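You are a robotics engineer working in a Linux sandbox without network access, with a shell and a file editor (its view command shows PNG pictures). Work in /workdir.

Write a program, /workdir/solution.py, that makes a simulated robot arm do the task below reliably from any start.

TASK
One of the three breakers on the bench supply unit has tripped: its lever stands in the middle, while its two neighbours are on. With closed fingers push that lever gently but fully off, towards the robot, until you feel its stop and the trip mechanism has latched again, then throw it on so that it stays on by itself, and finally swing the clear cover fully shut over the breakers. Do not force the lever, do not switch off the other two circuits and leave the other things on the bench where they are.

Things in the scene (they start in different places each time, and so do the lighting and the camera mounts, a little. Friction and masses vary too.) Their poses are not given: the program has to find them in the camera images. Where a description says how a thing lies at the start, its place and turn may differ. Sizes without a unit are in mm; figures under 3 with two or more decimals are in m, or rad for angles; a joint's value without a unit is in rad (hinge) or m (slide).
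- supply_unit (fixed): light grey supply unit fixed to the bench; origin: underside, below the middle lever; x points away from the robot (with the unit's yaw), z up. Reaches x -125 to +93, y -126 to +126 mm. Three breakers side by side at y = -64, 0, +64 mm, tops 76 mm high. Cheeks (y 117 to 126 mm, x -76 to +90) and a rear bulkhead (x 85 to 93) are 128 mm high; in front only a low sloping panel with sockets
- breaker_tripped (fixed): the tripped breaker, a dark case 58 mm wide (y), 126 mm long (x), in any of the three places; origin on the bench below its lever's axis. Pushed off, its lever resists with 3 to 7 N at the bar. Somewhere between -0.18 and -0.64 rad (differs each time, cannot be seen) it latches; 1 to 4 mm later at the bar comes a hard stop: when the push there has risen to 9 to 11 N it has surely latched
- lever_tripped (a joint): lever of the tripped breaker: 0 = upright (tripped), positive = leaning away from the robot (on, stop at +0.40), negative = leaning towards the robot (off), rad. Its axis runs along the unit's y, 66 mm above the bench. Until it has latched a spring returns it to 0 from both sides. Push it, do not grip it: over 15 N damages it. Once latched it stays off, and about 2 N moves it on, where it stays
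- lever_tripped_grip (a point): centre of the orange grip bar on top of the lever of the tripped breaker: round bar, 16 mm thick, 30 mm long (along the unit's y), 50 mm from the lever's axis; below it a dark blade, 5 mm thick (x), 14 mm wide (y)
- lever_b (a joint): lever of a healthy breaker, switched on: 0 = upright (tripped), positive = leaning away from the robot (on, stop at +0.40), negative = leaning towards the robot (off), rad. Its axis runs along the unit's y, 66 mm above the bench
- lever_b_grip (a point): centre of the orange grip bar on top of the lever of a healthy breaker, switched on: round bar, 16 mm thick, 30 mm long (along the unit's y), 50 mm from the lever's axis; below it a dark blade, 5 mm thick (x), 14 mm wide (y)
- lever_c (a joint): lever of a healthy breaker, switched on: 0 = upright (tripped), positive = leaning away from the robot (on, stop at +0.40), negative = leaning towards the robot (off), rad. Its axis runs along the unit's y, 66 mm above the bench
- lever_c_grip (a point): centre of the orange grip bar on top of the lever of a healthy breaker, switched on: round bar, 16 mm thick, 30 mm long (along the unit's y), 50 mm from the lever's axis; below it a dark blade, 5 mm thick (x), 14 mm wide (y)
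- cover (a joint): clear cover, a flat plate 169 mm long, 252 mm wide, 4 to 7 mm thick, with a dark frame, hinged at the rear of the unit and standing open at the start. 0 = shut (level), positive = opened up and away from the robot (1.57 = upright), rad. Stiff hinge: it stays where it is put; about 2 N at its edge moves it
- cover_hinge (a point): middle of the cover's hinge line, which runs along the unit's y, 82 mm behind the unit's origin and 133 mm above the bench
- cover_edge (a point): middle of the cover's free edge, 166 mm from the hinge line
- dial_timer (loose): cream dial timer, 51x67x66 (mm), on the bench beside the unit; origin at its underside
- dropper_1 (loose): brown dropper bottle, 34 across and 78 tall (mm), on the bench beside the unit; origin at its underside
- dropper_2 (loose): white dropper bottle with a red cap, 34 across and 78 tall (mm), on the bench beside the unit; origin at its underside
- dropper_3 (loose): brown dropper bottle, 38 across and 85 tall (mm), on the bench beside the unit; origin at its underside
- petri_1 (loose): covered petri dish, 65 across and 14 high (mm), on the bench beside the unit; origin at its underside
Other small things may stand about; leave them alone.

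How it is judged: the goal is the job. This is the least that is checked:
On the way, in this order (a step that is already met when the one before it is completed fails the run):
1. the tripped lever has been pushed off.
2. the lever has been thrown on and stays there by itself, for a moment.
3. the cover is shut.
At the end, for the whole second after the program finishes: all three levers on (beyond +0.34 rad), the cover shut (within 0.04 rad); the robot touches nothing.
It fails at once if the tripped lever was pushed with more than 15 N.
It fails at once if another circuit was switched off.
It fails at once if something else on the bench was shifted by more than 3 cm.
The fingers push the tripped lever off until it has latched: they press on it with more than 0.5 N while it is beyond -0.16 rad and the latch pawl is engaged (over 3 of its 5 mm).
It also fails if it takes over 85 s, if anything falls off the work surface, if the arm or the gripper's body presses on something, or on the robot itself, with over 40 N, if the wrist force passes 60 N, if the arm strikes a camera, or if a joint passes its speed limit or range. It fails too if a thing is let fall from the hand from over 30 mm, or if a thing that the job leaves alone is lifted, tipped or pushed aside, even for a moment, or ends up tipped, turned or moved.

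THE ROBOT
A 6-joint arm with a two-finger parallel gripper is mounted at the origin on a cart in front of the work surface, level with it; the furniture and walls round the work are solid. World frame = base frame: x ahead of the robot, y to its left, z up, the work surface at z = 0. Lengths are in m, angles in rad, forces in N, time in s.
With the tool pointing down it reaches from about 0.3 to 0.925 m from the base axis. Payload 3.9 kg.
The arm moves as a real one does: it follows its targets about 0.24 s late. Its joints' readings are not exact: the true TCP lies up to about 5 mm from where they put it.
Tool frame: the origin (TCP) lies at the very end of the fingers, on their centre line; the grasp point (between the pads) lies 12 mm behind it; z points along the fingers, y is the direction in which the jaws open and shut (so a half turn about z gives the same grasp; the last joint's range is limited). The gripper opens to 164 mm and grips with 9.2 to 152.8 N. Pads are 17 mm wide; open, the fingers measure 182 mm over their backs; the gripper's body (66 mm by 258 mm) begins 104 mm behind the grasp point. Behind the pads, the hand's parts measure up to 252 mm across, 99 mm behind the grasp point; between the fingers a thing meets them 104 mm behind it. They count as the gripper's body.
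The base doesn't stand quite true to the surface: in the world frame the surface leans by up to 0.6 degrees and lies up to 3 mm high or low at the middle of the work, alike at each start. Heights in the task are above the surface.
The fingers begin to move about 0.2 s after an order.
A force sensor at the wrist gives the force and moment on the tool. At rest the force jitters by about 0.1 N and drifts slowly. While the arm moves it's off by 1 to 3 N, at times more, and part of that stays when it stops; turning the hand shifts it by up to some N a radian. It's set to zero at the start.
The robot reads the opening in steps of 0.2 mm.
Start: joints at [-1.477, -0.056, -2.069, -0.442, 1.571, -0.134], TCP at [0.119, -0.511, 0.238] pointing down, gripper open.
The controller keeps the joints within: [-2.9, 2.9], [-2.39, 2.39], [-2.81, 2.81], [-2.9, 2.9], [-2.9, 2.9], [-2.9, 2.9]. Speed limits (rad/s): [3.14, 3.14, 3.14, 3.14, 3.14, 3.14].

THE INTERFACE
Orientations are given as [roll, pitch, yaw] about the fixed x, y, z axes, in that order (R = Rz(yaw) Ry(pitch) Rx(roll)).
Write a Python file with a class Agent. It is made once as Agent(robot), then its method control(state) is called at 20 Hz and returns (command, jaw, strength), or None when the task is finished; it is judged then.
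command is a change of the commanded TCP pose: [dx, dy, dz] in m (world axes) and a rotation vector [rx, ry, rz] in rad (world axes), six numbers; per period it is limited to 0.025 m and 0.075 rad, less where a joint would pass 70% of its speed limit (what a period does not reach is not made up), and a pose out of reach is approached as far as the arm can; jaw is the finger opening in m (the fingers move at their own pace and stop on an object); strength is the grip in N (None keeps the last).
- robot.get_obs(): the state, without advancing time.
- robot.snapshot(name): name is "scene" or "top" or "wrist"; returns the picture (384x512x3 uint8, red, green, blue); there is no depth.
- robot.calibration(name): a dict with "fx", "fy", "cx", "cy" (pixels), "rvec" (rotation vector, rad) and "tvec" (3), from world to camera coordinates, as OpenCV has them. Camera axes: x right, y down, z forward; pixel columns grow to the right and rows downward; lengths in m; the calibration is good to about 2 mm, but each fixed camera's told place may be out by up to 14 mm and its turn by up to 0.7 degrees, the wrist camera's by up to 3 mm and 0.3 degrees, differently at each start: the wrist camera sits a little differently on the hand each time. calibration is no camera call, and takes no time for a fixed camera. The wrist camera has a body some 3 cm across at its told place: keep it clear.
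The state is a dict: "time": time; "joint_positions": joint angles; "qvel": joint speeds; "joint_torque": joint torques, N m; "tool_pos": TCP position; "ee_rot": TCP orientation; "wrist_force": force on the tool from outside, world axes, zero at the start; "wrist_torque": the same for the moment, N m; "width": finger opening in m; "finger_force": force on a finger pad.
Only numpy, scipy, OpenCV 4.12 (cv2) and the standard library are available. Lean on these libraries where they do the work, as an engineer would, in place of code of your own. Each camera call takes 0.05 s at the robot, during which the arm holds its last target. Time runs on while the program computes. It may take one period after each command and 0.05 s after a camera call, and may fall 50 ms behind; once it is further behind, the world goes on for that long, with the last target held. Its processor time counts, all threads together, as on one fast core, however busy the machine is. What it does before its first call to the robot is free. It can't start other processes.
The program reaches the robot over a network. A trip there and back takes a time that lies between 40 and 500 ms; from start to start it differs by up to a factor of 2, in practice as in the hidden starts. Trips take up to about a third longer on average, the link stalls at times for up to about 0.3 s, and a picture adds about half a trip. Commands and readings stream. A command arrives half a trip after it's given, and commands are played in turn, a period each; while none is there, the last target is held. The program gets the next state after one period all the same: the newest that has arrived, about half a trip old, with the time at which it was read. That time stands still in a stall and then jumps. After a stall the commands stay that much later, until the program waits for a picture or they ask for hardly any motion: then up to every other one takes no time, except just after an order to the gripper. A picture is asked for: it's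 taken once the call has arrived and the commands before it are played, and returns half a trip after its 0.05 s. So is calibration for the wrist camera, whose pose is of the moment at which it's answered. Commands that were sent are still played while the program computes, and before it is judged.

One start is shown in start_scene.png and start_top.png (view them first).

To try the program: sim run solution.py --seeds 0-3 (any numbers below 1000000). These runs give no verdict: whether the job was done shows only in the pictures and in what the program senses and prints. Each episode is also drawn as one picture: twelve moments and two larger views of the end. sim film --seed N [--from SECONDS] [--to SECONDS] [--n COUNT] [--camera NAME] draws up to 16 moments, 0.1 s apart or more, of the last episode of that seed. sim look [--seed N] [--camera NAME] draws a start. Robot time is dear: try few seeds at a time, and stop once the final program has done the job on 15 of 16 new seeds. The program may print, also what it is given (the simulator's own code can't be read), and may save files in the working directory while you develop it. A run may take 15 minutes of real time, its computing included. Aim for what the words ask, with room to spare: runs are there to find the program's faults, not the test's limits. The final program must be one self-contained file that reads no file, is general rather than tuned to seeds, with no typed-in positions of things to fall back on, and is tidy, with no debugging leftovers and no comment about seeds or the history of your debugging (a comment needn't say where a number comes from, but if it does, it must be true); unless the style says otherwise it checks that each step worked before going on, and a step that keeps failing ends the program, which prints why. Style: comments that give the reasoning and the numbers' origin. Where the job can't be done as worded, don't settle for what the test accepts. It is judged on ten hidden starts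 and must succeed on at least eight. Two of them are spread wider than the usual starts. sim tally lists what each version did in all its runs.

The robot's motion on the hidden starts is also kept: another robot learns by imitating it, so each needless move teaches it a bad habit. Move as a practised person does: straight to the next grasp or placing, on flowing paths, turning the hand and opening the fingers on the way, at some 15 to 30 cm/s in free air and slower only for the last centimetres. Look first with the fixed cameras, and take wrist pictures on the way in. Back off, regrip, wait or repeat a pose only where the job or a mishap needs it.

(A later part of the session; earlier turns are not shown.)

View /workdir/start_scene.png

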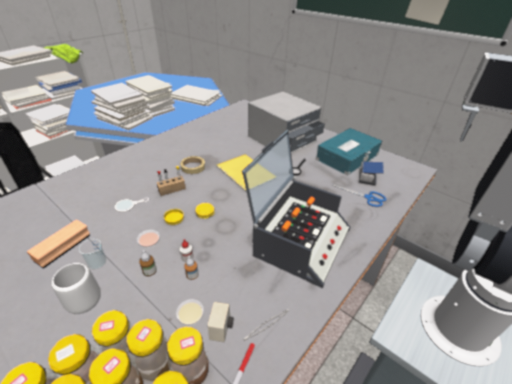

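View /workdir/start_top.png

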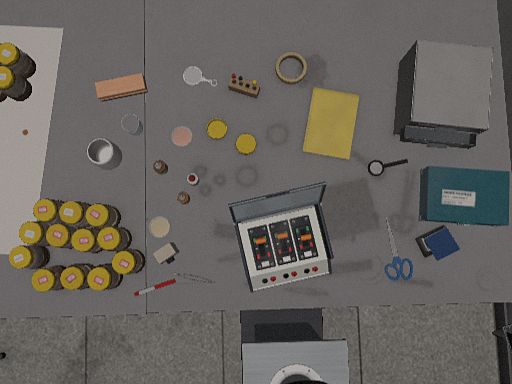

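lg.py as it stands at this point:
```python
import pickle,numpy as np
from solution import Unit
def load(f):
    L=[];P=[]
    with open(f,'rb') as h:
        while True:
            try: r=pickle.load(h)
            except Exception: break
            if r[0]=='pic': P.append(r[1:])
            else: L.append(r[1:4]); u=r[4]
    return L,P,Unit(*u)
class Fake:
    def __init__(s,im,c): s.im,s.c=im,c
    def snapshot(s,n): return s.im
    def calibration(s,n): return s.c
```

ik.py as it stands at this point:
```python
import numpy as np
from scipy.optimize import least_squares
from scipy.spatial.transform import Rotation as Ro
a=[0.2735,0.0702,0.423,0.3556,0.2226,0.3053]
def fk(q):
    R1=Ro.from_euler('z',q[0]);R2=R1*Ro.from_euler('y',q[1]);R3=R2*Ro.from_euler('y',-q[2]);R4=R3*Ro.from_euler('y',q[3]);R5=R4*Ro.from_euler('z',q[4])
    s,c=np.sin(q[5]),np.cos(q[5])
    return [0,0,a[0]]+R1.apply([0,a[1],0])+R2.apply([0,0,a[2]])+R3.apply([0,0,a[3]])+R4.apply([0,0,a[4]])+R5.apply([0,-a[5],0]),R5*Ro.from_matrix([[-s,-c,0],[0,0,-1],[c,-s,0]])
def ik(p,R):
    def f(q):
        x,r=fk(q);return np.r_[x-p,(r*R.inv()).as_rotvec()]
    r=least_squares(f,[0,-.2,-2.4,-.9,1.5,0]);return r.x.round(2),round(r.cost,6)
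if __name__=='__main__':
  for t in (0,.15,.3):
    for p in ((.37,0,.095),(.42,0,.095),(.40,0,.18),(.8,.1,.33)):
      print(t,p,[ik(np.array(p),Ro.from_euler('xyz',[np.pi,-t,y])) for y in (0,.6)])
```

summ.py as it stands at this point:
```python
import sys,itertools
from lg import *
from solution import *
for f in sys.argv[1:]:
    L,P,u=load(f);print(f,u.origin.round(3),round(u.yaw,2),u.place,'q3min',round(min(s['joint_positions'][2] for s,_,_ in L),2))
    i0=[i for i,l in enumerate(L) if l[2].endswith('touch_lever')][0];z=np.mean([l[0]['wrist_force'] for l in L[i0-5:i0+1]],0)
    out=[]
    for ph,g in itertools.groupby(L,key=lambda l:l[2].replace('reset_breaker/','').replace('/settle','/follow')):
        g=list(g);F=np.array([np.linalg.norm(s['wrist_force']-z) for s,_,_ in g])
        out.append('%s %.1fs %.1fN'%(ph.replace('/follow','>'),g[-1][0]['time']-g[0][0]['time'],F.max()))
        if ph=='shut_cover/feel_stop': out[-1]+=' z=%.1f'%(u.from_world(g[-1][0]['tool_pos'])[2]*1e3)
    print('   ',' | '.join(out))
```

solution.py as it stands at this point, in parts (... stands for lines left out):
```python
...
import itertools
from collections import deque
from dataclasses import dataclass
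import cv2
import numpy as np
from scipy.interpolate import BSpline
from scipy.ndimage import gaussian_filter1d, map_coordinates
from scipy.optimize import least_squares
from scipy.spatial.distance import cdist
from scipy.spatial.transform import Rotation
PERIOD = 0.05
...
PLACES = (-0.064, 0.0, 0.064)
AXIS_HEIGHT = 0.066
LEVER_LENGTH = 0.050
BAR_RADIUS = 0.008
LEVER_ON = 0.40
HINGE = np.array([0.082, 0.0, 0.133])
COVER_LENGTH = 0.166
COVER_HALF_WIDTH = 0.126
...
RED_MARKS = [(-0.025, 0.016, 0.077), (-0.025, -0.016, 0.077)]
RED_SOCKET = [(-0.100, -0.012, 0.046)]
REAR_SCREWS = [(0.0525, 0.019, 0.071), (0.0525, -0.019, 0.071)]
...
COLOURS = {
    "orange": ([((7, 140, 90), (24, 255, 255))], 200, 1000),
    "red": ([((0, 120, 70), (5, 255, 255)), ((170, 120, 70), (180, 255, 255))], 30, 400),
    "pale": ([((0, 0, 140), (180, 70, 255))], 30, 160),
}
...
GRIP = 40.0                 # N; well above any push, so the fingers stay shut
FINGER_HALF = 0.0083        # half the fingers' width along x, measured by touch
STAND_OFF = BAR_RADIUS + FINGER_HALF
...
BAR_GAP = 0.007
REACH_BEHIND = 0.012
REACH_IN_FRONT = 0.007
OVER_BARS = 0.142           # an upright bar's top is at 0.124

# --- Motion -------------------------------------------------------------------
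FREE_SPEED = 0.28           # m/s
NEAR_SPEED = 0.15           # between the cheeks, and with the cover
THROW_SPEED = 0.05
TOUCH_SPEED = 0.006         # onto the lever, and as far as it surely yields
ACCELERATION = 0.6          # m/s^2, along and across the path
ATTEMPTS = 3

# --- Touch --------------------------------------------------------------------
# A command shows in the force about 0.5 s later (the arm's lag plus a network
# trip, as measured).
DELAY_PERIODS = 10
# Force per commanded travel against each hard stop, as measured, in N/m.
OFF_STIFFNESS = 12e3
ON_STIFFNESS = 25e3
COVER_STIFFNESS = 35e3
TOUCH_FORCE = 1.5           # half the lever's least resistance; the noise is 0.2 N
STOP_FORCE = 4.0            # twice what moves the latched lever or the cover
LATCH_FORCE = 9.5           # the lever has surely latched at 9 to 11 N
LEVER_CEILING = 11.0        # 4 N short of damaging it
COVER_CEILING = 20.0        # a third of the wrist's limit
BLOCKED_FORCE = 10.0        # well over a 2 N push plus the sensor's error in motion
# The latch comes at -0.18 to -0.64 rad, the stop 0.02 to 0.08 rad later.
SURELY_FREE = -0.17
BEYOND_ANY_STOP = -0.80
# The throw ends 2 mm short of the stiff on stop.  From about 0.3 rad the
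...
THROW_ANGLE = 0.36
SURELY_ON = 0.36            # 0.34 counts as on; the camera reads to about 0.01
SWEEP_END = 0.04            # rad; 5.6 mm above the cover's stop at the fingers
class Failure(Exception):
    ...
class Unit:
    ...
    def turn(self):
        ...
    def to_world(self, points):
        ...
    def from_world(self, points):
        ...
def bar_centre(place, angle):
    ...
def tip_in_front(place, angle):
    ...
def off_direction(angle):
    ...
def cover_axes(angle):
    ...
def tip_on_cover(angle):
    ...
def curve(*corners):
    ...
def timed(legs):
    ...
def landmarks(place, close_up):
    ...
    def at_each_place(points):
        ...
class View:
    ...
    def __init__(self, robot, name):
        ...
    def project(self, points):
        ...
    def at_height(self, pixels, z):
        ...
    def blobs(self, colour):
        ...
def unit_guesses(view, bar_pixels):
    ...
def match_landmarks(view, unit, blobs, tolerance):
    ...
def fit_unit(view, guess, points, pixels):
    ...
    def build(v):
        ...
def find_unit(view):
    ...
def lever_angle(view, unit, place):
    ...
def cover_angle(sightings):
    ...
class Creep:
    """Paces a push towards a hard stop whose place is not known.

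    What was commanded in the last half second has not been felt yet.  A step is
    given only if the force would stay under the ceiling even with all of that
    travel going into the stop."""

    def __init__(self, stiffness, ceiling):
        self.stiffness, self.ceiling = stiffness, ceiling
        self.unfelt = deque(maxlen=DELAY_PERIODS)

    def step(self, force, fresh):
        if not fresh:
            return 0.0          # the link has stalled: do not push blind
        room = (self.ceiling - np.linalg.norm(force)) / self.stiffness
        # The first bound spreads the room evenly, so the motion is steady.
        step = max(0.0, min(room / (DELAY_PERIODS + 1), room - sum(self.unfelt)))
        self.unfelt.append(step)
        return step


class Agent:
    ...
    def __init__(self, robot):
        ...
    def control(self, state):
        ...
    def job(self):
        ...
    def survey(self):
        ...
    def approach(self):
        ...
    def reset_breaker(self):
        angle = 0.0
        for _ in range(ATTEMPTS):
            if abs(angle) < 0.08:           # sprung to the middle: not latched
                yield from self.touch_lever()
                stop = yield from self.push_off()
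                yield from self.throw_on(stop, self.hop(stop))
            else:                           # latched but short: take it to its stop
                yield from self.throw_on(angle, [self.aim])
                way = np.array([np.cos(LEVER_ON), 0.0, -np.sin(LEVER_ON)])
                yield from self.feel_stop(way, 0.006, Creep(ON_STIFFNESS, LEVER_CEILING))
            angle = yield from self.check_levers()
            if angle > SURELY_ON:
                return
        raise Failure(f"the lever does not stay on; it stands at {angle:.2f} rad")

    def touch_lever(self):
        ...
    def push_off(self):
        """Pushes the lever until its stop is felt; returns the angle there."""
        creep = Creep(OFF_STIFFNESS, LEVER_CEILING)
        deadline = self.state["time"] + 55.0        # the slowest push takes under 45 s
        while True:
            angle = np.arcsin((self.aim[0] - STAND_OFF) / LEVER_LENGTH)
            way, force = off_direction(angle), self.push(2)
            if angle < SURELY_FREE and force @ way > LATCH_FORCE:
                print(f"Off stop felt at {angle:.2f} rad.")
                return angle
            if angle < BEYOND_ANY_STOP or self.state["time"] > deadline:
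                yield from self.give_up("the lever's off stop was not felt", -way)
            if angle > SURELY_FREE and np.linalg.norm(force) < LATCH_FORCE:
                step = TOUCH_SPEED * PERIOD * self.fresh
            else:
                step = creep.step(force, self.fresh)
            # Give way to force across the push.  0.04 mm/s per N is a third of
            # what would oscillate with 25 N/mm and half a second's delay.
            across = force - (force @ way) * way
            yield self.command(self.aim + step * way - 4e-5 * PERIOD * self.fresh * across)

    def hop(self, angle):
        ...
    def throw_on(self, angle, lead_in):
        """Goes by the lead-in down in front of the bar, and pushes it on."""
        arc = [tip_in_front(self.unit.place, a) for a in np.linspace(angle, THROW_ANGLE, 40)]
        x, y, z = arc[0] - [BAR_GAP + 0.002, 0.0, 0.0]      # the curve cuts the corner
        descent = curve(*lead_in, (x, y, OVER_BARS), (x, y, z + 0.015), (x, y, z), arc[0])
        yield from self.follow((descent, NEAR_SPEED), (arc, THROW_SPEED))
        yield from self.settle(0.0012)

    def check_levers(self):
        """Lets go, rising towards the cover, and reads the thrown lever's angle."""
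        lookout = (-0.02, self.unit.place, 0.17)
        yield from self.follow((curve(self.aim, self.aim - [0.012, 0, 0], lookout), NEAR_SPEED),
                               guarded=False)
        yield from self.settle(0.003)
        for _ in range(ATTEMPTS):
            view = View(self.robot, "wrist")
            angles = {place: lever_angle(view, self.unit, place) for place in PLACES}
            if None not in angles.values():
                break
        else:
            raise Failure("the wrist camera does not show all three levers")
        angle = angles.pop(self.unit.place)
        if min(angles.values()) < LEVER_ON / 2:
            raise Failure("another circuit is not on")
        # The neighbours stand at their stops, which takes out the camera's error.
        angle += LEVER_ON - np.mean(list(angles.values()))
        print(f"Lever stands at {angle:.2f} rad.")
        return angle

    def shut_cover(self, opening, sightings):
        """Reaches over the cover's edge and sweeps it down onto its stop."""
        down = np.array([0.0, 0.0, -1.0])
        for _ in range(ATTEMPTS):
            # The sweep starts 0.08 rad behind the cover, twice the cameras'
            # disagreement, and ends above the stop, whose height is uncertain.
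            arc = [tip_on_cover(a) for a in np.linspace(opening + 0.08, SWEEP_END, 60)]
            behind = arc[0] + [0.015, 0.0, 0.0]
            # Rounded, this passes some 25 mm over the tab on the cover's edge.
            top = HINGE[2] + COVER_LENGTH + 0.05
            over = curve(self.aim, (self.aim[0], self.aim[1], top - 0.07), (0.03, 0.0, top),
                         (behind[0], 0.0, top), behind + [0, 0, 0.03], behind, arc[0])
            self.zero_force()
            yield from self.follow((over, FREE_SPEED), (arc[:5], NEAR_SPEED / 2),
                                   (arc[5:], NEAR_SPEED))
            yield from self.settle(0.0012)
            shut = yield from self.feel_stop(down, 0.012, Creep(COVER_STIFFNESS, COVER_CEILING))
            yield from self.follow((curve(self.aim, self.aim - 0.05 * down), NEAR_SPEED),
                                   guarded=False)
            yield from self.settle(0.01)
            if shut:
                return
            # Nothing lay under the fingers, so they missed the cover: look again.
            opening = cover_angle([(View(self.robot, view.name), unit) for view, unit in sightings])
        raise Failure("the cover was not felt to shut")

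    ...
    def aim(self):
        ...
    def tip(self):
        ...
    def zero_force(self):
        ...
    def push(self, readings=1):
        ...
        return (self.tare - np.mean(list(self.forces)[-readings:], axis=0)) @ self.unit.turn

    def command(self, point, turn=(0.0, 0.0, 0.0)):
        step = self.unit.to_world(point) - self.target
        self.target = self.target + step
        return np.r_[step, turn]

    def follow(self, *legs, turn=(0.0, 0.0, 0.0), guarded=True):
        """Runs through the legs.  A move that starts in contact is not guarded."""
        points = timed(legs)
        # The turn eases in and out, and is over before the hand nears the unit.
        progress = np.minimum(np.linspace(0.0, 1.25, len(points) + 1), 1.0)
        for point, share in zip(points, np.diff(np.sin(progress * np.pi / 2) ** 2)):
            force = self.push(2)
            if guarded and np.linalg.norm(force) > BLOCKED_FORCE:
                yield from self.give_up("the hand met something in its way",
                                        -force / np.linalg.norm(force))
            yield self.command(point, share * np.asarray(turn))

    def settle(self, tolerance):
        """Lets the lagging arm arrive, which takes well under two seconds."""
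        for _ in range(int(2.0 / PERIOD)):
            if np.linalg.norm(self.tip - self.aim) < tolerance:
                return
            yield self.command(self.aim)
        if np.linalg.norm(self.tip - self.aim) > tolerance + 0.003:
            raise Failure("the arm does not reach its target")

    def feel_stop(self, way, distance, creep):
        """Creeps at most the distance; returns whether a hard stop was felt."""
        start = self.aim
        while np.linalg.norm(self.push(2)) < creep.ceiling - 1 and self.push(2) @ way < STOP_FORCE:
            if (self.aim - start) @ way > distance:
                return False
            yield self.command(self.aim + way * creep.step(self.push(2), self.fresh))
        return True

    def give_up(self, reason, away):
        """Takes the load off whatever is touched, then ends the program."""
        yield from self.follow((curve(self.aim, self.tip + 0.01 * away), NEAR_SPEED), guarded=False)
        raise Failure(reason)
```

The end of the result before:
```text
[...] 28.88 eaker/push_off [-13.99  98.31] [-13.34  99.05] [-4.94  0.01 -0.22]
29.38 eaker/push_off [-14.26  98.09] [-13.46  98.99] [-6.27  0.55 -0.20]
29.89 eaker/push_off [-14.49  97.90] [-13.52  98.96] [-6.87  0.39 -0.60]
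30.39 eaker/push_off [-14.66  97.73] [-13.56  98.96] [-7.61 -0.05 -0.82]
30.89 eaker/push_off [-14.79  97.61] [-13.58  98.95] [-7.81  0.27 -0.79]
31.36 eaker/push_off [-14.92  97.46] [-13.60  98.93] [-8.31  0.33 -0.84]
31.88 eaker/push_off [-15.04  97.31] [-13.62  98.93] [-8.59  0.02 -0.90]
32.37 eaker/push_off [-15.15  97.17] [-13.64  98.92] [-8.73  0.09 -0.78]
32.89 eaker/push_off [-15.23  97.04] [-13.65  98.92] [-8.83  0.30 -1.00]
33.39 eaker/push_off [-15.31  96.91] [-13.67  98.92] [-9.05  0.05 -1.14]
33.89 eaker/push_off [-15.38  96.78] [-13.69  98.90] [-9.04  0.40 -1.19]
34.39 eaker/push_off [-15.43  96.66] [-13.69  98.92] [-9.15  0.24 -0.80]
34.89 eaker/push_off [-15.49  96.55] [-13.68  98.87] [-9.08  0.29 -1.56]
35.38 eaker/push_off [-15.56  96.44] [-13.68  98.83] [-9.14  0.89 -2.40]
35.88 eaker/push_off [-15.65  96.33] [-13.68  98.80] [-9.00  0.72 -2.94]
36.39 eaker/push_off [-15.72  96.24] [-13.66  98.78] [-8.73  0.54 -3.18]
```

```bash
cd /workdir; cat > an2.py <<'E'
import sys
from lg import *
from ik import *
np.set_printoptions(precision=2,suppress=True,linewidth=220,floatmode='fixed')
def jac(q):
    p,R=fk(q);J=np.zeros((6,6))
    for i in range(6):
        d=np.zeros(6);d[i]=1e-6;p2,R2=fk(q+d);J[:,i]=np.r_[p2-p,(R2*R.inv()).as_rotvec()]/1e-6
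    return J
for f in sys.argv[1:]:
  L,P,u=load(f)
  I=[i for i,l in enumerate(L) if l[2].endswith('push_off')];n=I[-1]
  i0=[i for i,l in enumerate(L) if l[2].endswith('touch_lever')][0];z=np.mean([l[0]['wrist_force'] for l in L[i0-5:i0+1]],0)
  R=Ro.from_euler('xyz',L[i0+15][0]['ee_rot']);q0=L[n][0]['joint_positions']
  print(f)
  for i in list(range(max(n-150,I[0]),n,10))+list(range(n,min(n+20,len(L)))):
    s,t,ph=L[i];q=s['joint_positions'];J=jac(q)
    F=-(s['wrist_force']-z)
    print('%.2f'%s['time'],u.from_world(t)[::2]*1e3,u.from_world(s['tool_pos'])[::2]*1e3,'F',F@u.turn,'dq',(q-q0)[1:4]*1e3,'tau',(J[:3].T@F)[1:4],'jt',s['joint_torque'][1:4])
E
python3 an2.py d/r_1539073.pkl d/r_1549184.pkl d/r_1602976.pkl
```

```text
d/r_1539073.pkl
21.75 [ -6.71 101.84] [ -5.85 102.54] F [-2.41 -0.55 -0.92] dq [ 2.35 10.88 11.94] tau [ 0.90 -1.83  0.95] jt [-37.91  18.30  -7.97]
22.15 [ -7.17 101.69] [ -6.33 102.37] F [-2.12 -0.17 -1.15] dq [ 1.96  9.63 11.11] tau [ 0.95 -1.69  0.87] jt [-37.79  18.29  -7.96]
22.79 [ -7.76 101.49] [ -6.99 102.14] F [-2.30 -0.11 -1.27] dq [1.43 7.88 9.93] tau [ 1.04 -1.82  0.94] jt [-37.72  18.23  -7.97]
23.31 [ -8.35 101.28] [ -7.60 101.93] F [-2.07 -0.16 -1.37] dq [0.92 6.21 8.77] tau [ 1.06 -1.75  0.90] jt [-37.68  18.29  -7.99]
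23.81 [ -8.95 101.06] [ -8.18 101.74] F [-2.39  0.21 -1.19] dq [0.47 4.64 7.60] tau [ 0.99 -1.76  0.91] jt [-37.68  18.20  -7.96]
24.30 [ -9.17 100.96] [ -8.40 101.74] F [-6.64  0.26  0.80] dq [0.09 3.43 6.09] tau [ 0.60 -3.15  1.65] jt [-38.03  16.96  -7.28]
24.81 [ -9.32 100.82] [ -8.45 101.73] F [-7.22  0.03  1.12] dq [-0.01  2.91  5.35] tau [ 0.54 -3.38  1.76] jt [-38.04  16.55  -7.09]
25.28 [ -9.52 100.66] [ -8.48 101.71] F [-7.74  0.23  0.47] dq [0.01 2.50 4.58] tau [ 0.95 -3.89  2.03] jt [-37.76  16.17  -6.89]
25.78 [ -9.69 100.52] [ -8.49 101.71] F [-8.25 -0.16  0.00] dq [-0.00  2.02  3.69] tau [ 1.31 -4.47  2.32] jt [-37.37  15.78  -6.67]
26.31 [ -9.80 100.43] [ -8.52 101.70] F [-8.44  0.31 -0.20] dq [-0.02  1.64  3.02] tau [ 1.41 -4.55  2.37] jt [-37.02  15.47  -6.54]
26.81 [ -9.93 100.31] [ -8.53 101.69] F [-8.65  0.43 -0.72] dq [-0.01  1.29  2.37] tau [ 1.71 -4.86  2.52] jt [-36.68  15.20  -6.39]
27.31 [-10.02 100.23] [ -8.54 101.68] F [-8.81  0.38 -0.98] dq [-0.01  1.00  1.80] tau [ 1.88 -5.08  2.63] jt [-36.35  14.95  -6.28]
27.81 [-10.13 100.13] [ -8.55 101.67] F [-9.18  0.23 -1.44] dq [0.00 0.72 1.29] tau [ 2.19 -5.51  2.86] jt [-36.05  14.74  -6.15]
28.29 [-10.23 100.04] [ -8.56 101.67] F [-9.11  0.14 -1.79] dq [-0.01  0.45  0.78] tau [ 2.37 -5.65  2.93] jt [-35.71  14.52  -6.06]
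28.80 [-10.28  99.99] [ -8.57 101.67] F [-9.36  0.35 -1.93] dq [-0.03  0.21  0.33] tau [ 2.47 -5.80  3.00] jt [-35.42  14.36  -5.99]
29.30 [-10.36  99.91] [ -8.60 101.64] F [-9.49  0.19 -1.89] dq [0.00 0.00 0.00] tau [ 2.48 -5.89  3.05] jt [-35.18  14.22  -5.90]
29.35 [ -9.53 100.39] [ -8.59 101.67] F [-9.44  0.20 -2.51] dq [-0.04  0.00 -0.02] tau [ 2.79 -6.13  3.17] jt [-35.15  14.20  -5.91]
29.40 [ -8.03 101.79] [ -8.57 101.67] F [-9.47  0.38 -2.19] dq [-0.03  0.00 -0.06] tau [ 2.62 -5.96  3.09] jt [-35.14  14.20  -5.90]
29.43 [ -6.24 105.00] [ -8.57 101.66] F [-9.30  0.23 -2.20] dq [-0.01 -0.01 -0.08] tau [ 2.61 -5.91  3.06] jt [-35.10  14.19  -5.88]
29.47 [ -5.12 110.08] [ -8.61 101.64] F [-9.37  0.20 -2.49] dq [-0.01 -0.07 -0.10] tau [ 2.77 -6.08  3.15] jt [-35.10  14.17  -5.88]
29.52 [ -5.18 116.74] [ -8.59 101.65] F [-9.25  0.21 -2.37] dq [-0.00 -0.06 -0.15] tau [ 2.69 -5.96  3.09] jt [-35.06  14.13  -5.87]
29.57 [ -6.64 123.72] [ -8.58 101.65] F [-9.42  0.55 -2.20] dq [-0.02 -0.09 -0.20] tau [ 2.60 -5.90  3.06] jt [-35.05  14.14  -5.85]
29.63 [ -9.27 129.58] [ -8.59 101.65] F [-9.39  0.47 -2.18] dq [-0.01 -0.13 -0.25] tau [ 2.59 -5.89  3.05] jt [-34.97  14.33  -5.82]
29.68 [-12.77 133.95] [ -8.59 101.64] F [-9.43  0.32 -2.17] dq [-0.00 -0.12 -0.24] tau [ 2.61 -5.95  3.08] jt [-34.98  16.43  -5.17]
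29.73 [-17.37 137.23] [ -8.61 101.64] F [-9.55  0.29 -2.38] dq [-0.03 -0.10 -0.15] tau [ 2.74 -6.11  3.16] jt [-36.62  21.03  -3.58]
29.81 [-17.06 136.58] [ -8.69 101.83] F [-13.00  -1.91   8.88] dq [-0.64  1.95  4.51] tau [-2.51 -3.50  1.88] jt [-41.78  23.28  -4.99]
29.85 [-16.16 134.69] [ -8.77 102.07] F [-15.42  -3.51  16.15] dq [-1.45  3.90  9.19] tau [-5.85 -1.96  1.14] jt [-47.51  25.52  -5.63]
29.90 [-14.64 131.53] [ -8.58 103.36] F [-10.26  -1.32  11.04] dq [-4.34  7.39 17.21] tau [-4.13 -0.92  0.58] jt [-46.87  26.31  -5.87]
29.94 [-12.52 127.10] [ -8.40 105.47] F [-6.44 -0.59  6.97] dq [-9.11 11.15 26.52] tau [-2.65 -0.47  0.33] jt [-45.46  26.91  -6.26]
30.01 [ -9.80 121.40] [ -8.34 110.51] F [-5.44 -0.63  5.31] dq [-20.94  17.84  45.40] tau [-1.95 -0.64  0.42] jt [-43.29  26.47  -6.44]
30.06 [ -6.68 114.89] [ -8.78 115.18] F [-1.15  0.07 -0.26] dq [-32.58  22.36  61.20] tau [ 0.30 -0.71  0.37] jt [-39.77  26.16  -6.67]
30.11 [ -3.96 109.20] [-10.00 119.93] F [-0.29  0.25 -0.79] dq [-45.59  25.42  76.93] tau [ 0.44 -0.46  0.23] jt [-37.18  26.23  -6.87]
30.15 [ -1.83 104.77] [-11.39 123.59] F [ 0.45  0.16 -1.19] dq [-56.35  26.86  88.85] tau [ 0.55 -0.28  0.12] jt [-33.65  26.94  -7.12]
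30.15 [ -0.32 101.60] [-11.39 123.59] F [ 0.45  0.16 -1.19] dq [-56.35  26.86  88.85] tau [ 0.55 -0.28  0.12] jt [-33.65  26.94  -7.12]
30.15 [ 0.58 99.72] [-11.39 123.59] F [ 0.45  0.16 -1.19] dq [-56.35  26.86  88.85] tau [ 0.55 -0.28  0.12] jt [-33.65  26.94  -7.12]
d/r_1549184.pkl
23.88 [-10.56 100.43] [-10.13 101.14] F [-2.72 -0.32 -0.76] dq [ 2.70 15.54 16.11] tau [ 0.83 -1.67  0.87] jt [-43.05  19.08  -8.05]
24.38 [-11.13 100.16] [-10.75 100.85] F [-2.10 -0.31 -0.69] dq [ 2.26 13.71 14.85] tau [ 0.69 -1.32  0.69] jt [-42.93  19.14  -8.10]
24.88 [-11.68  99.89] [-11.27 100.62] F [-2.56 -0.15 -1.02] dq [ 1.85 11.97 13.40] tau [ 0.97 -1.75  0.91] jt [-42.79  18.90  -7.98]
25.38 [-12.18  99.64] [-11.79 100.37] F [-3.07 -0.19 -1.13] dq [ 1.48 10.24 11.99] tau [ 1.10 -2.05  1.07] jt [-42.64  18.65  -7.85]
25.88 [-12.68  99.38] [-12.30 100.12] F [-3.27 -0.23 -1.35] dq [ 1.15  8.65 10.73] tau [ 1.26 -2.24  1.16] jt [-42.34  18.39  -7.74]
26.38 [-13.17  99.12] [-12.83  99.81] F [-3.01 -0.19 -1.78] dq [0.91 7.04 9.49] tau [ 1.47 -2.31  1.19] jt [-42.16  18.27  -7.70]
26.80 [-13.62  98.88] [-13.24  99.61] F [-2.90  0.17 -1.63] dq [0.63 5.72 8.42] tau [ 1.39 -2.28  1.18] jt [-42.20  18.25  -7.68]
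27.38 [-13.97  98.66] [-13.63  99.42] F [-4.94  0.07 -0.70] dq [0.38 4.19 6.86] tau [ 1.17 -2.89  1.51] jt [-42.30  17.69  -7.39]
27.88 [-14.24  98.45] [-13.73  99.38] F [-6.74 -0.06 -0.61] dq [0.24 3.30 5.57] tau [ 1.39 -3.75  1.97] jt [-42.10  16.90  -6.97]
28.35 [-14.47  98.26] [-13.77  99.36] F [-7.08 -0.09 -1.04] dq [0.18 2.63 4.50] tau [ 1.68 -4.11  2.15] jt [-41.76  16.45  -6.73]
28.87 [-14.66  98.09] [-13.81  99.34] F [-7.56  0.04 -1.52] dq [0.10 1.96 3.42] tau [ 2.04 -4.61  2.40] jt [-41.31  15.96  -6.49]
29.38 [-14.81  97.95] [-13.82  99.34] F [-7.84 -0.18 -2.25] dq [0.07 1.43 2.46] tau [ 2.48 -5.03  2.62] jt [-40.90  15.54  -6.29]
29.89 [-14.96  97.82] [-13.85  99.30] F [-7.97 -0.19 -3.01] dq [0.07 0.98 1.72] tau [ 2.93 -5.43  2.82] jt [-40.52  15.21  -6.11]
30.38 [-15.08  97.71] [-13.87  99.29] F [-8.34 -0.44 -3.40] dq [0.04 0.57 1.04] tau [ 3.19 -5.74  2.97] jt [-40.24  14.92  -5.97]
30.88 [-15.18  97.62] [-13.88  99.27] F [-8.49 -0.46 -3.90] dq [0.04 0.26 0.47] tau [ 3.50 -6.03  3.12] jt [-40.00  14.67  -5.85]
31.37 [-15.26  97.54] [-13.87  99.28] F [-8.61 -0.82 -3.97] dq [0.00 0.00 0.00] tau [ 3.53 -6.03  3.12] jt [-39.80  14.47  -5.75]
31.42 [-14.50  98.12] [-13.89  99.26] F [-8.78 -0.56 -4.04] dq [ 0.03 -0.03 -0.04] tau [ 3.61 -6.22  3.22] jt [-39.77  14.47  -5.73]
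31.47 [-13.15  99.65] [-13.90  99.27] F [-8.50 -0.54 -3.94] dq [ 0.00 -0.07 -0.08] tau [ 3.52 -6.03  3.12] jt [-39.74  14.42  -5.72]
31.52 [-11.54 102.98] [-13.89  99.28] F [-8.58 -0.39 -4.42] dq [-0.00 -0.09 -0.14] tau [ 3.81 -6.33  3.27] jt [-39.73  14.45  -5.73]
31.57 [-10.48 108.07] [-13.90  99.26] F [-8.40 -0.40 -3.90] dq [ 0.02 -0.11 -0.15] tau [ 3.49 -6.00  3.11] jt [-39.73  14.41  -5.72]
31.63 [-10.41 114.74] [-13.90  99.26] F [-8.47 -0.71 -4.42] dq [ 0.01 -0.14 -0.21] tau [ 3.77 -6.19  3.20] jt [-39.72  14.42  -5.69]
31.68 [-11.71 122.05] [-13.91  99.25] F [-8.49 -0.68 -4.14] dq [ 0.00 -0.17 -0.23] tau [ 3.62 -6.09  3.15] jt [-39.69  15.35  -5.43]
31.73 [-14.20 128.36] [-13.91  99.27] F [-8.35 -0.61 -3.94] dq [-0.03 -0.16 -0.18] tau [ 3.48 -5.94  3.07] jt [-40.27  20.13  -3.79]
31.77 [-17.52 133.07] [-13.95  99.32] F [-10.00   0.03  -0.38] dq [-0.22  0.24  0.87] tau [ 1.77 -5.36  2.81] jt [-42.13  22.25  -3.69]
31.84 [-17.32 132.41] [-14.10  99.72] F [-16.99   3.55  16.31] dq [-1.30  3.10  7.55] tau [-6.35 -2.39  1.48] jt [-52.46  25.38  -5.07]
31.88 [-16.73 130.52] [-14.14 100.60] F [-17.74   3.71  20.50] dq [-3.29  6.07 14.67] tau [-8.62 -0.91  0.80] jt [-56.38  26.90  -5.69]
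31.92 [-15.74 127.35] [-14.06 102.07] F [-14.49   1.58  15.73] dq [-6.35  9.02 21.87] tau [-6.59 -0.80  0.69] jt [-55.17  27.22  -5.95]
31.95 [-14.35 122.90] [-13.92 104.30] F [-10.53   0.31  11.43] dq [-10.89  12.38  30.31] tau [-4.87 -0.33  0.39] jt [-52.50  27.20  -6.16]
32.02 [-12.57 117.18] [-14.08 110.31] F [-0.97  0.25  0.59] dq [-23.86  18.91  49.80] tau [-0.18 -0.29  0.17] jt [-45.52  26.81  -6.65]
32.08 [-10.50 110.56] [-15.00 117.05] F [0.36 0.14 0.02] dq [-39.45  23.87  69.62] tau [-0.05  0.16 -0.08] jt [-39.54  27.07  -7.11]
32.13 [ -8.72 104.84] [-15.47 121.41] F [ 0.52  0.25 -1.28] dq [-49.37  26.71  81.24] tau [ 0.67 -0.40  0.18] jt [-36.80  26.79  -7.08]
32.18 [ -7.33 100.39] [-15.74 124.41] F [ 0.37  0.05 -1.66] dq [-56.05  28.65  88.87] tau [ 0.89 -0.61  0.28] jt [-35.62  26.71  -7.07]
32.23 [-6.34 97.22] [-15.77 125.85] F [ 0.60  0.32 -1.93] dq [-59.05  29.71  92.28] tau [ 1.04 -0.69  0.31] jt [-35.32  26.84  -7.11]
32.28 [-5.75 95.33] [-15.69 125.77] F [ 0.41 -0.25 -1.65] dq [-58.68  29.97  92.25] tau [ 0.87 -0.51  0.22] jt [-25.09  26.89  -9.24]
32.33 [-5.54 94.67] [-15.05 124.44] F [ 0.62 -0.16 -1.40] dq [-54.64  29.95  87.88] tau [ 0.70 -0.31  0.12] jt [-26.24  24.20  -9.26]
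d/r_1602976.pkl
29.02 [-14.07  98.24] [-13.39  99.03] F [-5.58  0.20 -0.42] dq [-0.49  5.87 11.18] tau [ 1.09 -3.20  1.64] jt [-33.41  16.08  -7.23]
29.54 [-14.34  98.03] [-13.48  98.99] F [-6.33  0.07 -0.67] dq [-0.49  5.07  9.84] tau [ 1.34 -3.75  1.93] jt [-32.90  15.52  -6.95]
30.04 [-14.55  97.84] [-13.53  98.97] F [-7.08  0.37 -0.82] dq [-0.51  4.38  8.64] tau [ 1.51 -4.15  2.13] jt [-32.20  15.05  -6.70]
30.54 [-14.72  97.68] [-13.57  98.95] F [-7.73  0.33 -0.78] dq [-0.49  3.81  7.61] tau [ 1.61 -4.50  2.31] jt [-31.36  14.69  -6.52]
31.03 [-14.83  97.56] [-13.58  98.94] F [-7.94  0.37 -1.07] dq [-0.49  3.44  6.91] tau [ 1.78 -4.73  2.43] jt [-30.63  14.48  -6.41]
31.53 [-14.96  97.41] [-13.60  98.94] F [-8.39  0.46 -1.29] dq [-0.50  3.04  6.18] tau [ 1.95 -5.06  2.60] jt [-29.68  14.27  -6.31]
32.04 [-15.07  97.27] [-13.63  98.93] F [-8.58  0.25 -1.26] dq [-0.50  2.61  5.38] tau [ 1.98 -5.20  2.67] jt [-28.53  14.08  -6.21]
32.48 [-15.16  97.14] [-13.65  98.92] F [-8.80  0.14 -1.36] dq [-0.51  2.26  4.77] tau [ 2.07 -5.38  2.76] jt [-27.49  13.97  -6.15]
33.04 [-15.25  97.00] [-13.67  98.91] F [-8.91  0.10 -1.19] dq [-0.50  1.86  4.06] tau [ 2.01 -5.38  2.76] jt [-26.15  13.84  -6.10]
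33.52 [-15.32  96.87] [-13.67  98.90] F [-9.00  0.38 -1.22] dq [-0.47  1.56  3.45] tau [ 2.02 -5.38  2.76] jt [-24.93  13.75  -6.06]
34.03 [-15.39  96.75] [-13.68  98.91] F [-9.25  0.26 -1.33] dq [-0.51  1.24  2.85] tau [ 2.12 -5.59  2.87] jt [-23.63  13.72  -6.04]
34.47 [-15.45  96.63] [-13.69  98.91] F [-9.38  0.23 -1.26] dq [-0.50  0.97  2.34] tau [ 2.11 -5.64  2.89] jt [-22.50  13.67  -6.01]
35.01 [-15.51  96.51] [-13.68  98.88] F [-8.89  0.53 -1.83] dq [-0.36  0.74  1.73] tau [ 2.29 -5.55  2.85] jt [-22.22  13.48  -5.92]
35.54 [-15.59  96.40] [-13.68  98.81] F [-8.78  0.70 -2.71] dq [-0.17  0.46  1.09] tau [ 2.69 -5.83  2.99] jt [-21.87  13.28  -5.82]
36.04 [-15.66  96.31] [-13.67  98.79] F [-8.73  0.62 -3.43] dq [-0.08  0.22  0.51] tau [ 3.03 -6.13  3.15] jt [-21.61  13.11  -5.73]
36.54 [-15.74  96.22] [-13.66  98.77] F [-8.67  1.02 -3.98] dq [0.00 0.00 0.00] tau [ 3.27 -6.24  3.21] jt [-21.40  12.91  -5.64]
36.59 [-15.00  96.81] [-13.68  98.76] F [-8.94  0.75 -3.98] dq [ 0.01 -0.03 -0.04] tau [ 3.33 -6.45  3.32] jt [-21.37  12.88  -5.63]
36.64 [-13.70  98.30] [-13.66  98.77] F [-8.77  0.85 -3.72] dq [ 0.02 -0.05 -0.12] tau [ 3.17 -6.22  3.20] jt [-21.36  12.88  -5.61]
36.69 [-12.14 101.55] [-13.68  98.75] F [-8.60  0.89 -4.09] dq [ 0.04 -0.08 -0.15] tau [ 3.32 -6.28  3.23] jt [-21.34  12.85  -5.60]
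36.73 [-11.06 106.50] [-13.66  98.77] F [-8.83  0.84 -4.00] dq [ 0.01 -0.09 -0.19] tau [ 3.32 -6.38  3.28] jt [-21.30  12.84  -5.58]
36.78 [-10.89 113.01] [-13.68  98.75] F [-8.75  0.87 -4.03] dq [ 0.03 -0.14 -0.23] tau [ 3.32 -6.34  3.26] jt [-21.31  12.86  -5.56]
36.83 [-11.94 120.28] [-13.66  98.77] F [-8.88  0.90 -3.97] dq [ 0.03 -0.12 -0.26] tau [ 3.30 -6.37  3.28] jt [-21.80  14.04  -5.16]
36.88 [-14.21 126.92] [-13.66  98.77] F [-8.81  0.81 -4.20] dq [ 0.01 -0.12 -0.24] tau [ 3.41 -6.46  3.32] jt [-25.06  18.07  -3.56]
36.94 [-17.32 131.99] [-13.73  98.76] F [-9.43  0.50 -2.97] dq [-0.13  0.82  1.89] tau [ 2.93 -6.34  3.26] jt [-33.02  19.98  -3.25]
36.98 [-21.34 135.74] [-13.78  99.03] F [-9.76 -0.36  1.78] dq [-1.03  2.28  5.47] tau [ 0.73 -4.67  2.39] jt [-35.46  21.40  -3.95]
37.02 [-26.43 138.46] [-13.98  99.98] F [-4.10 -0.52  0.94] dq [-4.23  5.57 14.49] tau [ 0.24 -1.96  1.01] jt [-37.55  24.44  -5.41]
37.08 [-32.47 139.99] [-14.36 102.36] F [-6.35 -0.55  7.95] dq [-11.72  10.80  30.32] tau [-2.81 -0.14  0.09] jt [-40.81  27.15  -6.68]
37.14 [-39.00 140.16] [-14.19 106.71] F [-3.70 -0.27  3.79] dq [-23.31  17.69  49.57] tau [-1.25 -0.40  0.23] jt [-38.35  26.23  -6.54]
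37.19 [-45.09 138.94] [-14.31 111.43] F [-1.59  0.34  0.43] dq [-36.08  23.57  67.93] tau [ 0.01 -0.59  0.32] jt [-35.59  25.81  -6.58]
37.24 [-49.85 136.70] [-15.02 116.44] F [-0.79 -0.06 -0.18] dq [-50.57  28.48  86.92] tau [ 0.21 -0.52  0.27] jt [-33.89  25.54  -6.67]
37.28 [-53.21 133.55] [-16.29 120.47] F [-1.44  0.20 -0.65] dq [-63.38  31.27 102.35] tau [ 0.50 -1.01  0.53] jt [-32.90  25.63  -6.84]
37.34 [-55.55 129.27] [-19.09 125.69] F [-0.57 -0.63 -0.74] dq [-81.96  32.66 122.03] tau [ 0.47 -0.78  0.40] jt [-31.53  25.14  -6.89]
37.38 [-56.93 123.42] [-21.43 129.25] F [-0.48 -0.72 -0.67] dq [-95.27  32.45 134.32] tau [ 0.42 -0.72  0.37] jt [-30.65  18.87  -7.19]
37.42 [-57.33 116.20] [-24.21 132.41] F [-0.43 -0.35 -1.38] dq [-108.43   30.32  143.94] tau [ 0.73 -0.94  0.47] jt [-28.52  18.48  -6.78]
37.48 [-57.30 109.45] [-29.37 135.20] F [-0.45 -0.09 -1.52] dq [-125.54   23.55  153.61] tau [ 0.78 -0.97  0.48] jt [-26.52  19.46  -7.01]
```

```bash
cd /workdir; python3 - <<'E'
s=open('solution.py').read()
def rep(a,b):
    global s
    assert s.count(a)==1,(a,s.count(a)); s=s.replace(a,b)
rep("OFF_STIFFNESS = 12e3\n","# The further off the lever is, the more the push points the way the wrist gives.\nOFF_STIFFNESS = ((-0.7, -0.5, -0.2), (5e3, 8e3, 13e3))      # by lever angle\n")
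rep("LEVER_CEILING = 11.0        # 4 N short","LEVER_CEILING = 11.5        # 3.5 N short")
rep("LATCH_FORCE = 9.5 ","LATCH_FORCE = 9.3 ")
rep('''    def __init__(self, stiffness, ceiling):
        self.stiffness, self.ceiling = stiffness, ceiling
''','''    def __init__(self, ceiling):
        self.ceiling = ceiling
''')
rep("def step(self, force, fresh)","def step(self, force, stiffness, fresh)")
rep("/ self.stiffness","/ stiffness")
rep("Creep(OFF_STIFFNESS, LEVER_CEILING)","Creep(LEVER_CEILING)")
rep("creep.step(force, self.fresh)","creep.step(force, np.interp(angle, *OFF_STIFFNESS), self.fresh)")
rep("Creep(ON_STIFFNESS, LEVER_CEILING)","ON_STIFFNESS, LEVER_CEILING")
rep("Creep(COVER_STIFFNESS, COVER_CEILING)","COVER_STIFFNESS, COVER_CEILING")
rep("way, distance, creep):","way, distance, stiffness, ceiling):")
rep('''        start = self.aim
        while np.linalg.norm(self.push(2)) < creep.ceiling - 1 and self.push(2) @ way < STOP_FORCE:''','''        start, creep = self.aim, Creep(ceiling)
        while np.linalg.norm(force := self.push(2)) < STOP_FORCE:''')
rep("creep.step(self.push(2), self.fresh)","creep.step(force, stiffness, self.fresh)")
rep("yield from self.throw_on(stop, self.hop(stop))","yield from self.throw_on(stop, from_behind=True)")
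rep("self.throw_on(angle, [self.aim])","self.throw_on(angle, from_behind=False)")
a=s.index("    def hop(");b=s.index("    def check_levers")
s=s[:a]+'''    def throw_on(self, angle, from_behind):
        """Goes over the bar, down in front of it, and pushes it on."""
        arc = [tip_in_front(self.unit.place, a) for a in np.linspace(angle, THROW_ANGLE, 40)]
        x, y, z = arc[0] - [BAR_GAP + 0.002, 0.0, 0.0]      # the curve cuts the corner
        legs, lead_in = [], [self.aim]
        if from_behind:
            # The push has wound the arm up by 2 mm.  Back straight off by well
            # more before rising, or the fingers drag the bar upwards, hard.
            free, back = (self.aim - gap * off_direction(angle) for gap in (0.006, 0.012))
            legs.append((curve(self.aim, free), RELEASE_SPEED))
            lead_in = [free, back, (back[0], y, OVER_BARS)]
        descent = curve(*lead_in, (x, y, OVER_BARS), (x, y, z + 0.015), (x, y, z), arc[0])
        yield from self.follow(*legs, (descent, NEAR_SPEED), (arc, THROW_SPEED))
        yield from self.settle(0.0012)

'''+s[b:]
rep("THROW_SPEED = 0.05\n","THROW_SPEED = 0.05\nRELEASE_SPEED = 0.025\n")
rep('''lookout), NEAR_SPEED),
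                               guarded=False)''',"lookout), NEAR_SPEED))")
rep('''down), NEAR_SPEED),
                                   guarded=False)''',"down), NEAR_SPEED))")
a=s.index("    def follow(");b=s.index("    def settle")
s=s[:a]+'''    def follow(self, *legs, turn=(0.0, 0.0, 0.0)):
        """Runs through the legs; if blocked, goes back the way it came and gives up."""
        start, points = self.aim, timed(legs)
        # The turn eases in and out, and is over before the hand nears the unit.
        progress = np.minimum(np.linspace(0.0, 1.25, len(points) + 1), 1.0)
        for i, share in enumerate(np.diff(np.sin(progress * np.pi / 2) ** 2)):
            yield self.command(points[i], share * np.asarray(turn))
            # A move may start on a stop, so force counts only once that is left.
            under_way = np.linalg.norm(self.tip - start) > 0.01
            if under_way and np.linalg.norm(self.push(2)) > BLOCKED_FORCE:
                met = cdist([self.tip], points[:i + 1]).argmin()
                for point in points[max(met - 3, 0):i][::-1]:
                    yield self.command(point)
                raise Failure("the hand met something in its way")

'''+s[b:]
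rep("curve(self.aim, self.tip + 0.01 * away), NEAR_SPEED), guarded=False)","curve(self.aim, self.aim + 0.01 * away), RELEASE_SPEED))")
open('solution.py','w').write(s)
E
cat > go.sh <<'E'
cat solution.py dev_tail.py > dev.py; sim run dev.py --seeds $1 | tee o.txt | grep -v drawn; python3 summ.py $(grep -o 'd/r_.*pkl' o.txt)
E
bash go.sh 3-6
```

```text
seed 3: ran (44.68 s)
  peaks (forces smoothed over 0.04 s; joint_speed as a share of its limit): {'wrist_N': 15.23, 'joint_speed': 0.24}
  printed:
    log d/r_1391803.pkl
    Off stop felt at -0.68 rad.
    Lever stands at 0.40 rad.
    Done: the breaker is on and the cover is shut.
seed 4: ran (44.77 s)
  peaks (forces smoothed over 0.04 s; joint_speed as a share of its limit): {'wrist_N': 12.96, 'joint_speed': 0.25}
  printed:
    log d/r_1565447.pkl
    Off stop felt at -0.61 rad.
    Lever stands at 0.40 rad.
    Done: the breaker is on and the cover is shut.
seed 5: ran (42.77 s)
  peaks (forces smoothed over 0.04 s; joint_speed as a share of its limit): {'wrist_N': 12.91, 'joint_speed': 0.24}
  printed:
    log d/r_1506499.pkl
    Off stop felt at -0.51 rad.
    Lever stands at 0.40 rad.
    Done: the breaker is on and the cover is shut.
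seed 6: ran (42.69 s)
  peaks (forces smoothed over 0.04 s; joint_speed as a share of its limit): {'wrist_N': 11.54, 'joint_speed': 0.22}
  printed:
    log d/r_1117188.pkl
    Off stop felt at -0.45 rad.
    Lever stands at 0.40 rad.
    Done: the breaker is on and the cover is shut.
4 run
d/r_1391803.pkl [ 0.479 -0.045  0.002] -0.26 -0.064 q3min -2.54
    approach> 3.4s 2.2N | touch_lever> 2.1s 1.6N | touch_lever 1.6s 4.1N | push_off 17.2s 10.5N | throw_on> 3.0s 10.6N | check_levers> 1.1s 1.2N | shut_cover> 5.4s 3.3N | shut_cover/feel_stop 7.9s 3.9N z=136.8 | shut_cover> 0.9s 15.9N |  0.0s 1.5N
d/r_1565447.pkl [ 0.557  0.086 -0.002] -0.28 0.0 q3min -2.37
    approach> 4.3s 2.3N | touch_lever> 2.2s 1.5N | touch_lever 1.7s 2.7N | push_off 19.2s 10.7N | throw_on> 3.0s 10.9N | check_levers> 1.2s 1.7N | shut_cover> 5.3s 3.2N | shut_cover/feel_stop 4.8s 5.1N z=140.0 | shut_cover> 0.9s 13.7N |  0.0s 0.6N
d/r_1506499.pkl [ 0.542  0.064 -0.   ] -0.34 0.064 q3min -2.37
    approach> 4.5s 1.8N | touch_lever> 2.1s 1.9N | touch_lever 2.1s 3.3N | push_off 15.9s 10.1N | throw_on> 2.6s 10.2N | check_levers> 1.2s 1.5N | shut_cover> 5.4s 3.8N | shut_cover/feel_stop 5.9s 5.3N z=138.8 | shut_cover> 0.9s 13.7N |  0.0s 0.7N
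d/r_1117188.pkl [ 0.592 -0.038  0.002] -0.49 0.064 q3min -2.29
    approach> 4.3s 2.0N | touch_lever> 2.0s 1.7N | touch_lever 1.6s 4.4N | push_off 14.1s 9.9N | throw_on> 2.7s 10.3N | check_levers> 1.1s 1.2N | shut_cover> 5.3s 3.2N | shut_cover/feel_stop 8.8s 4.7N z=136.0 | shut_cover> 0.9s 12.0N |  0.0s 0.8N
```

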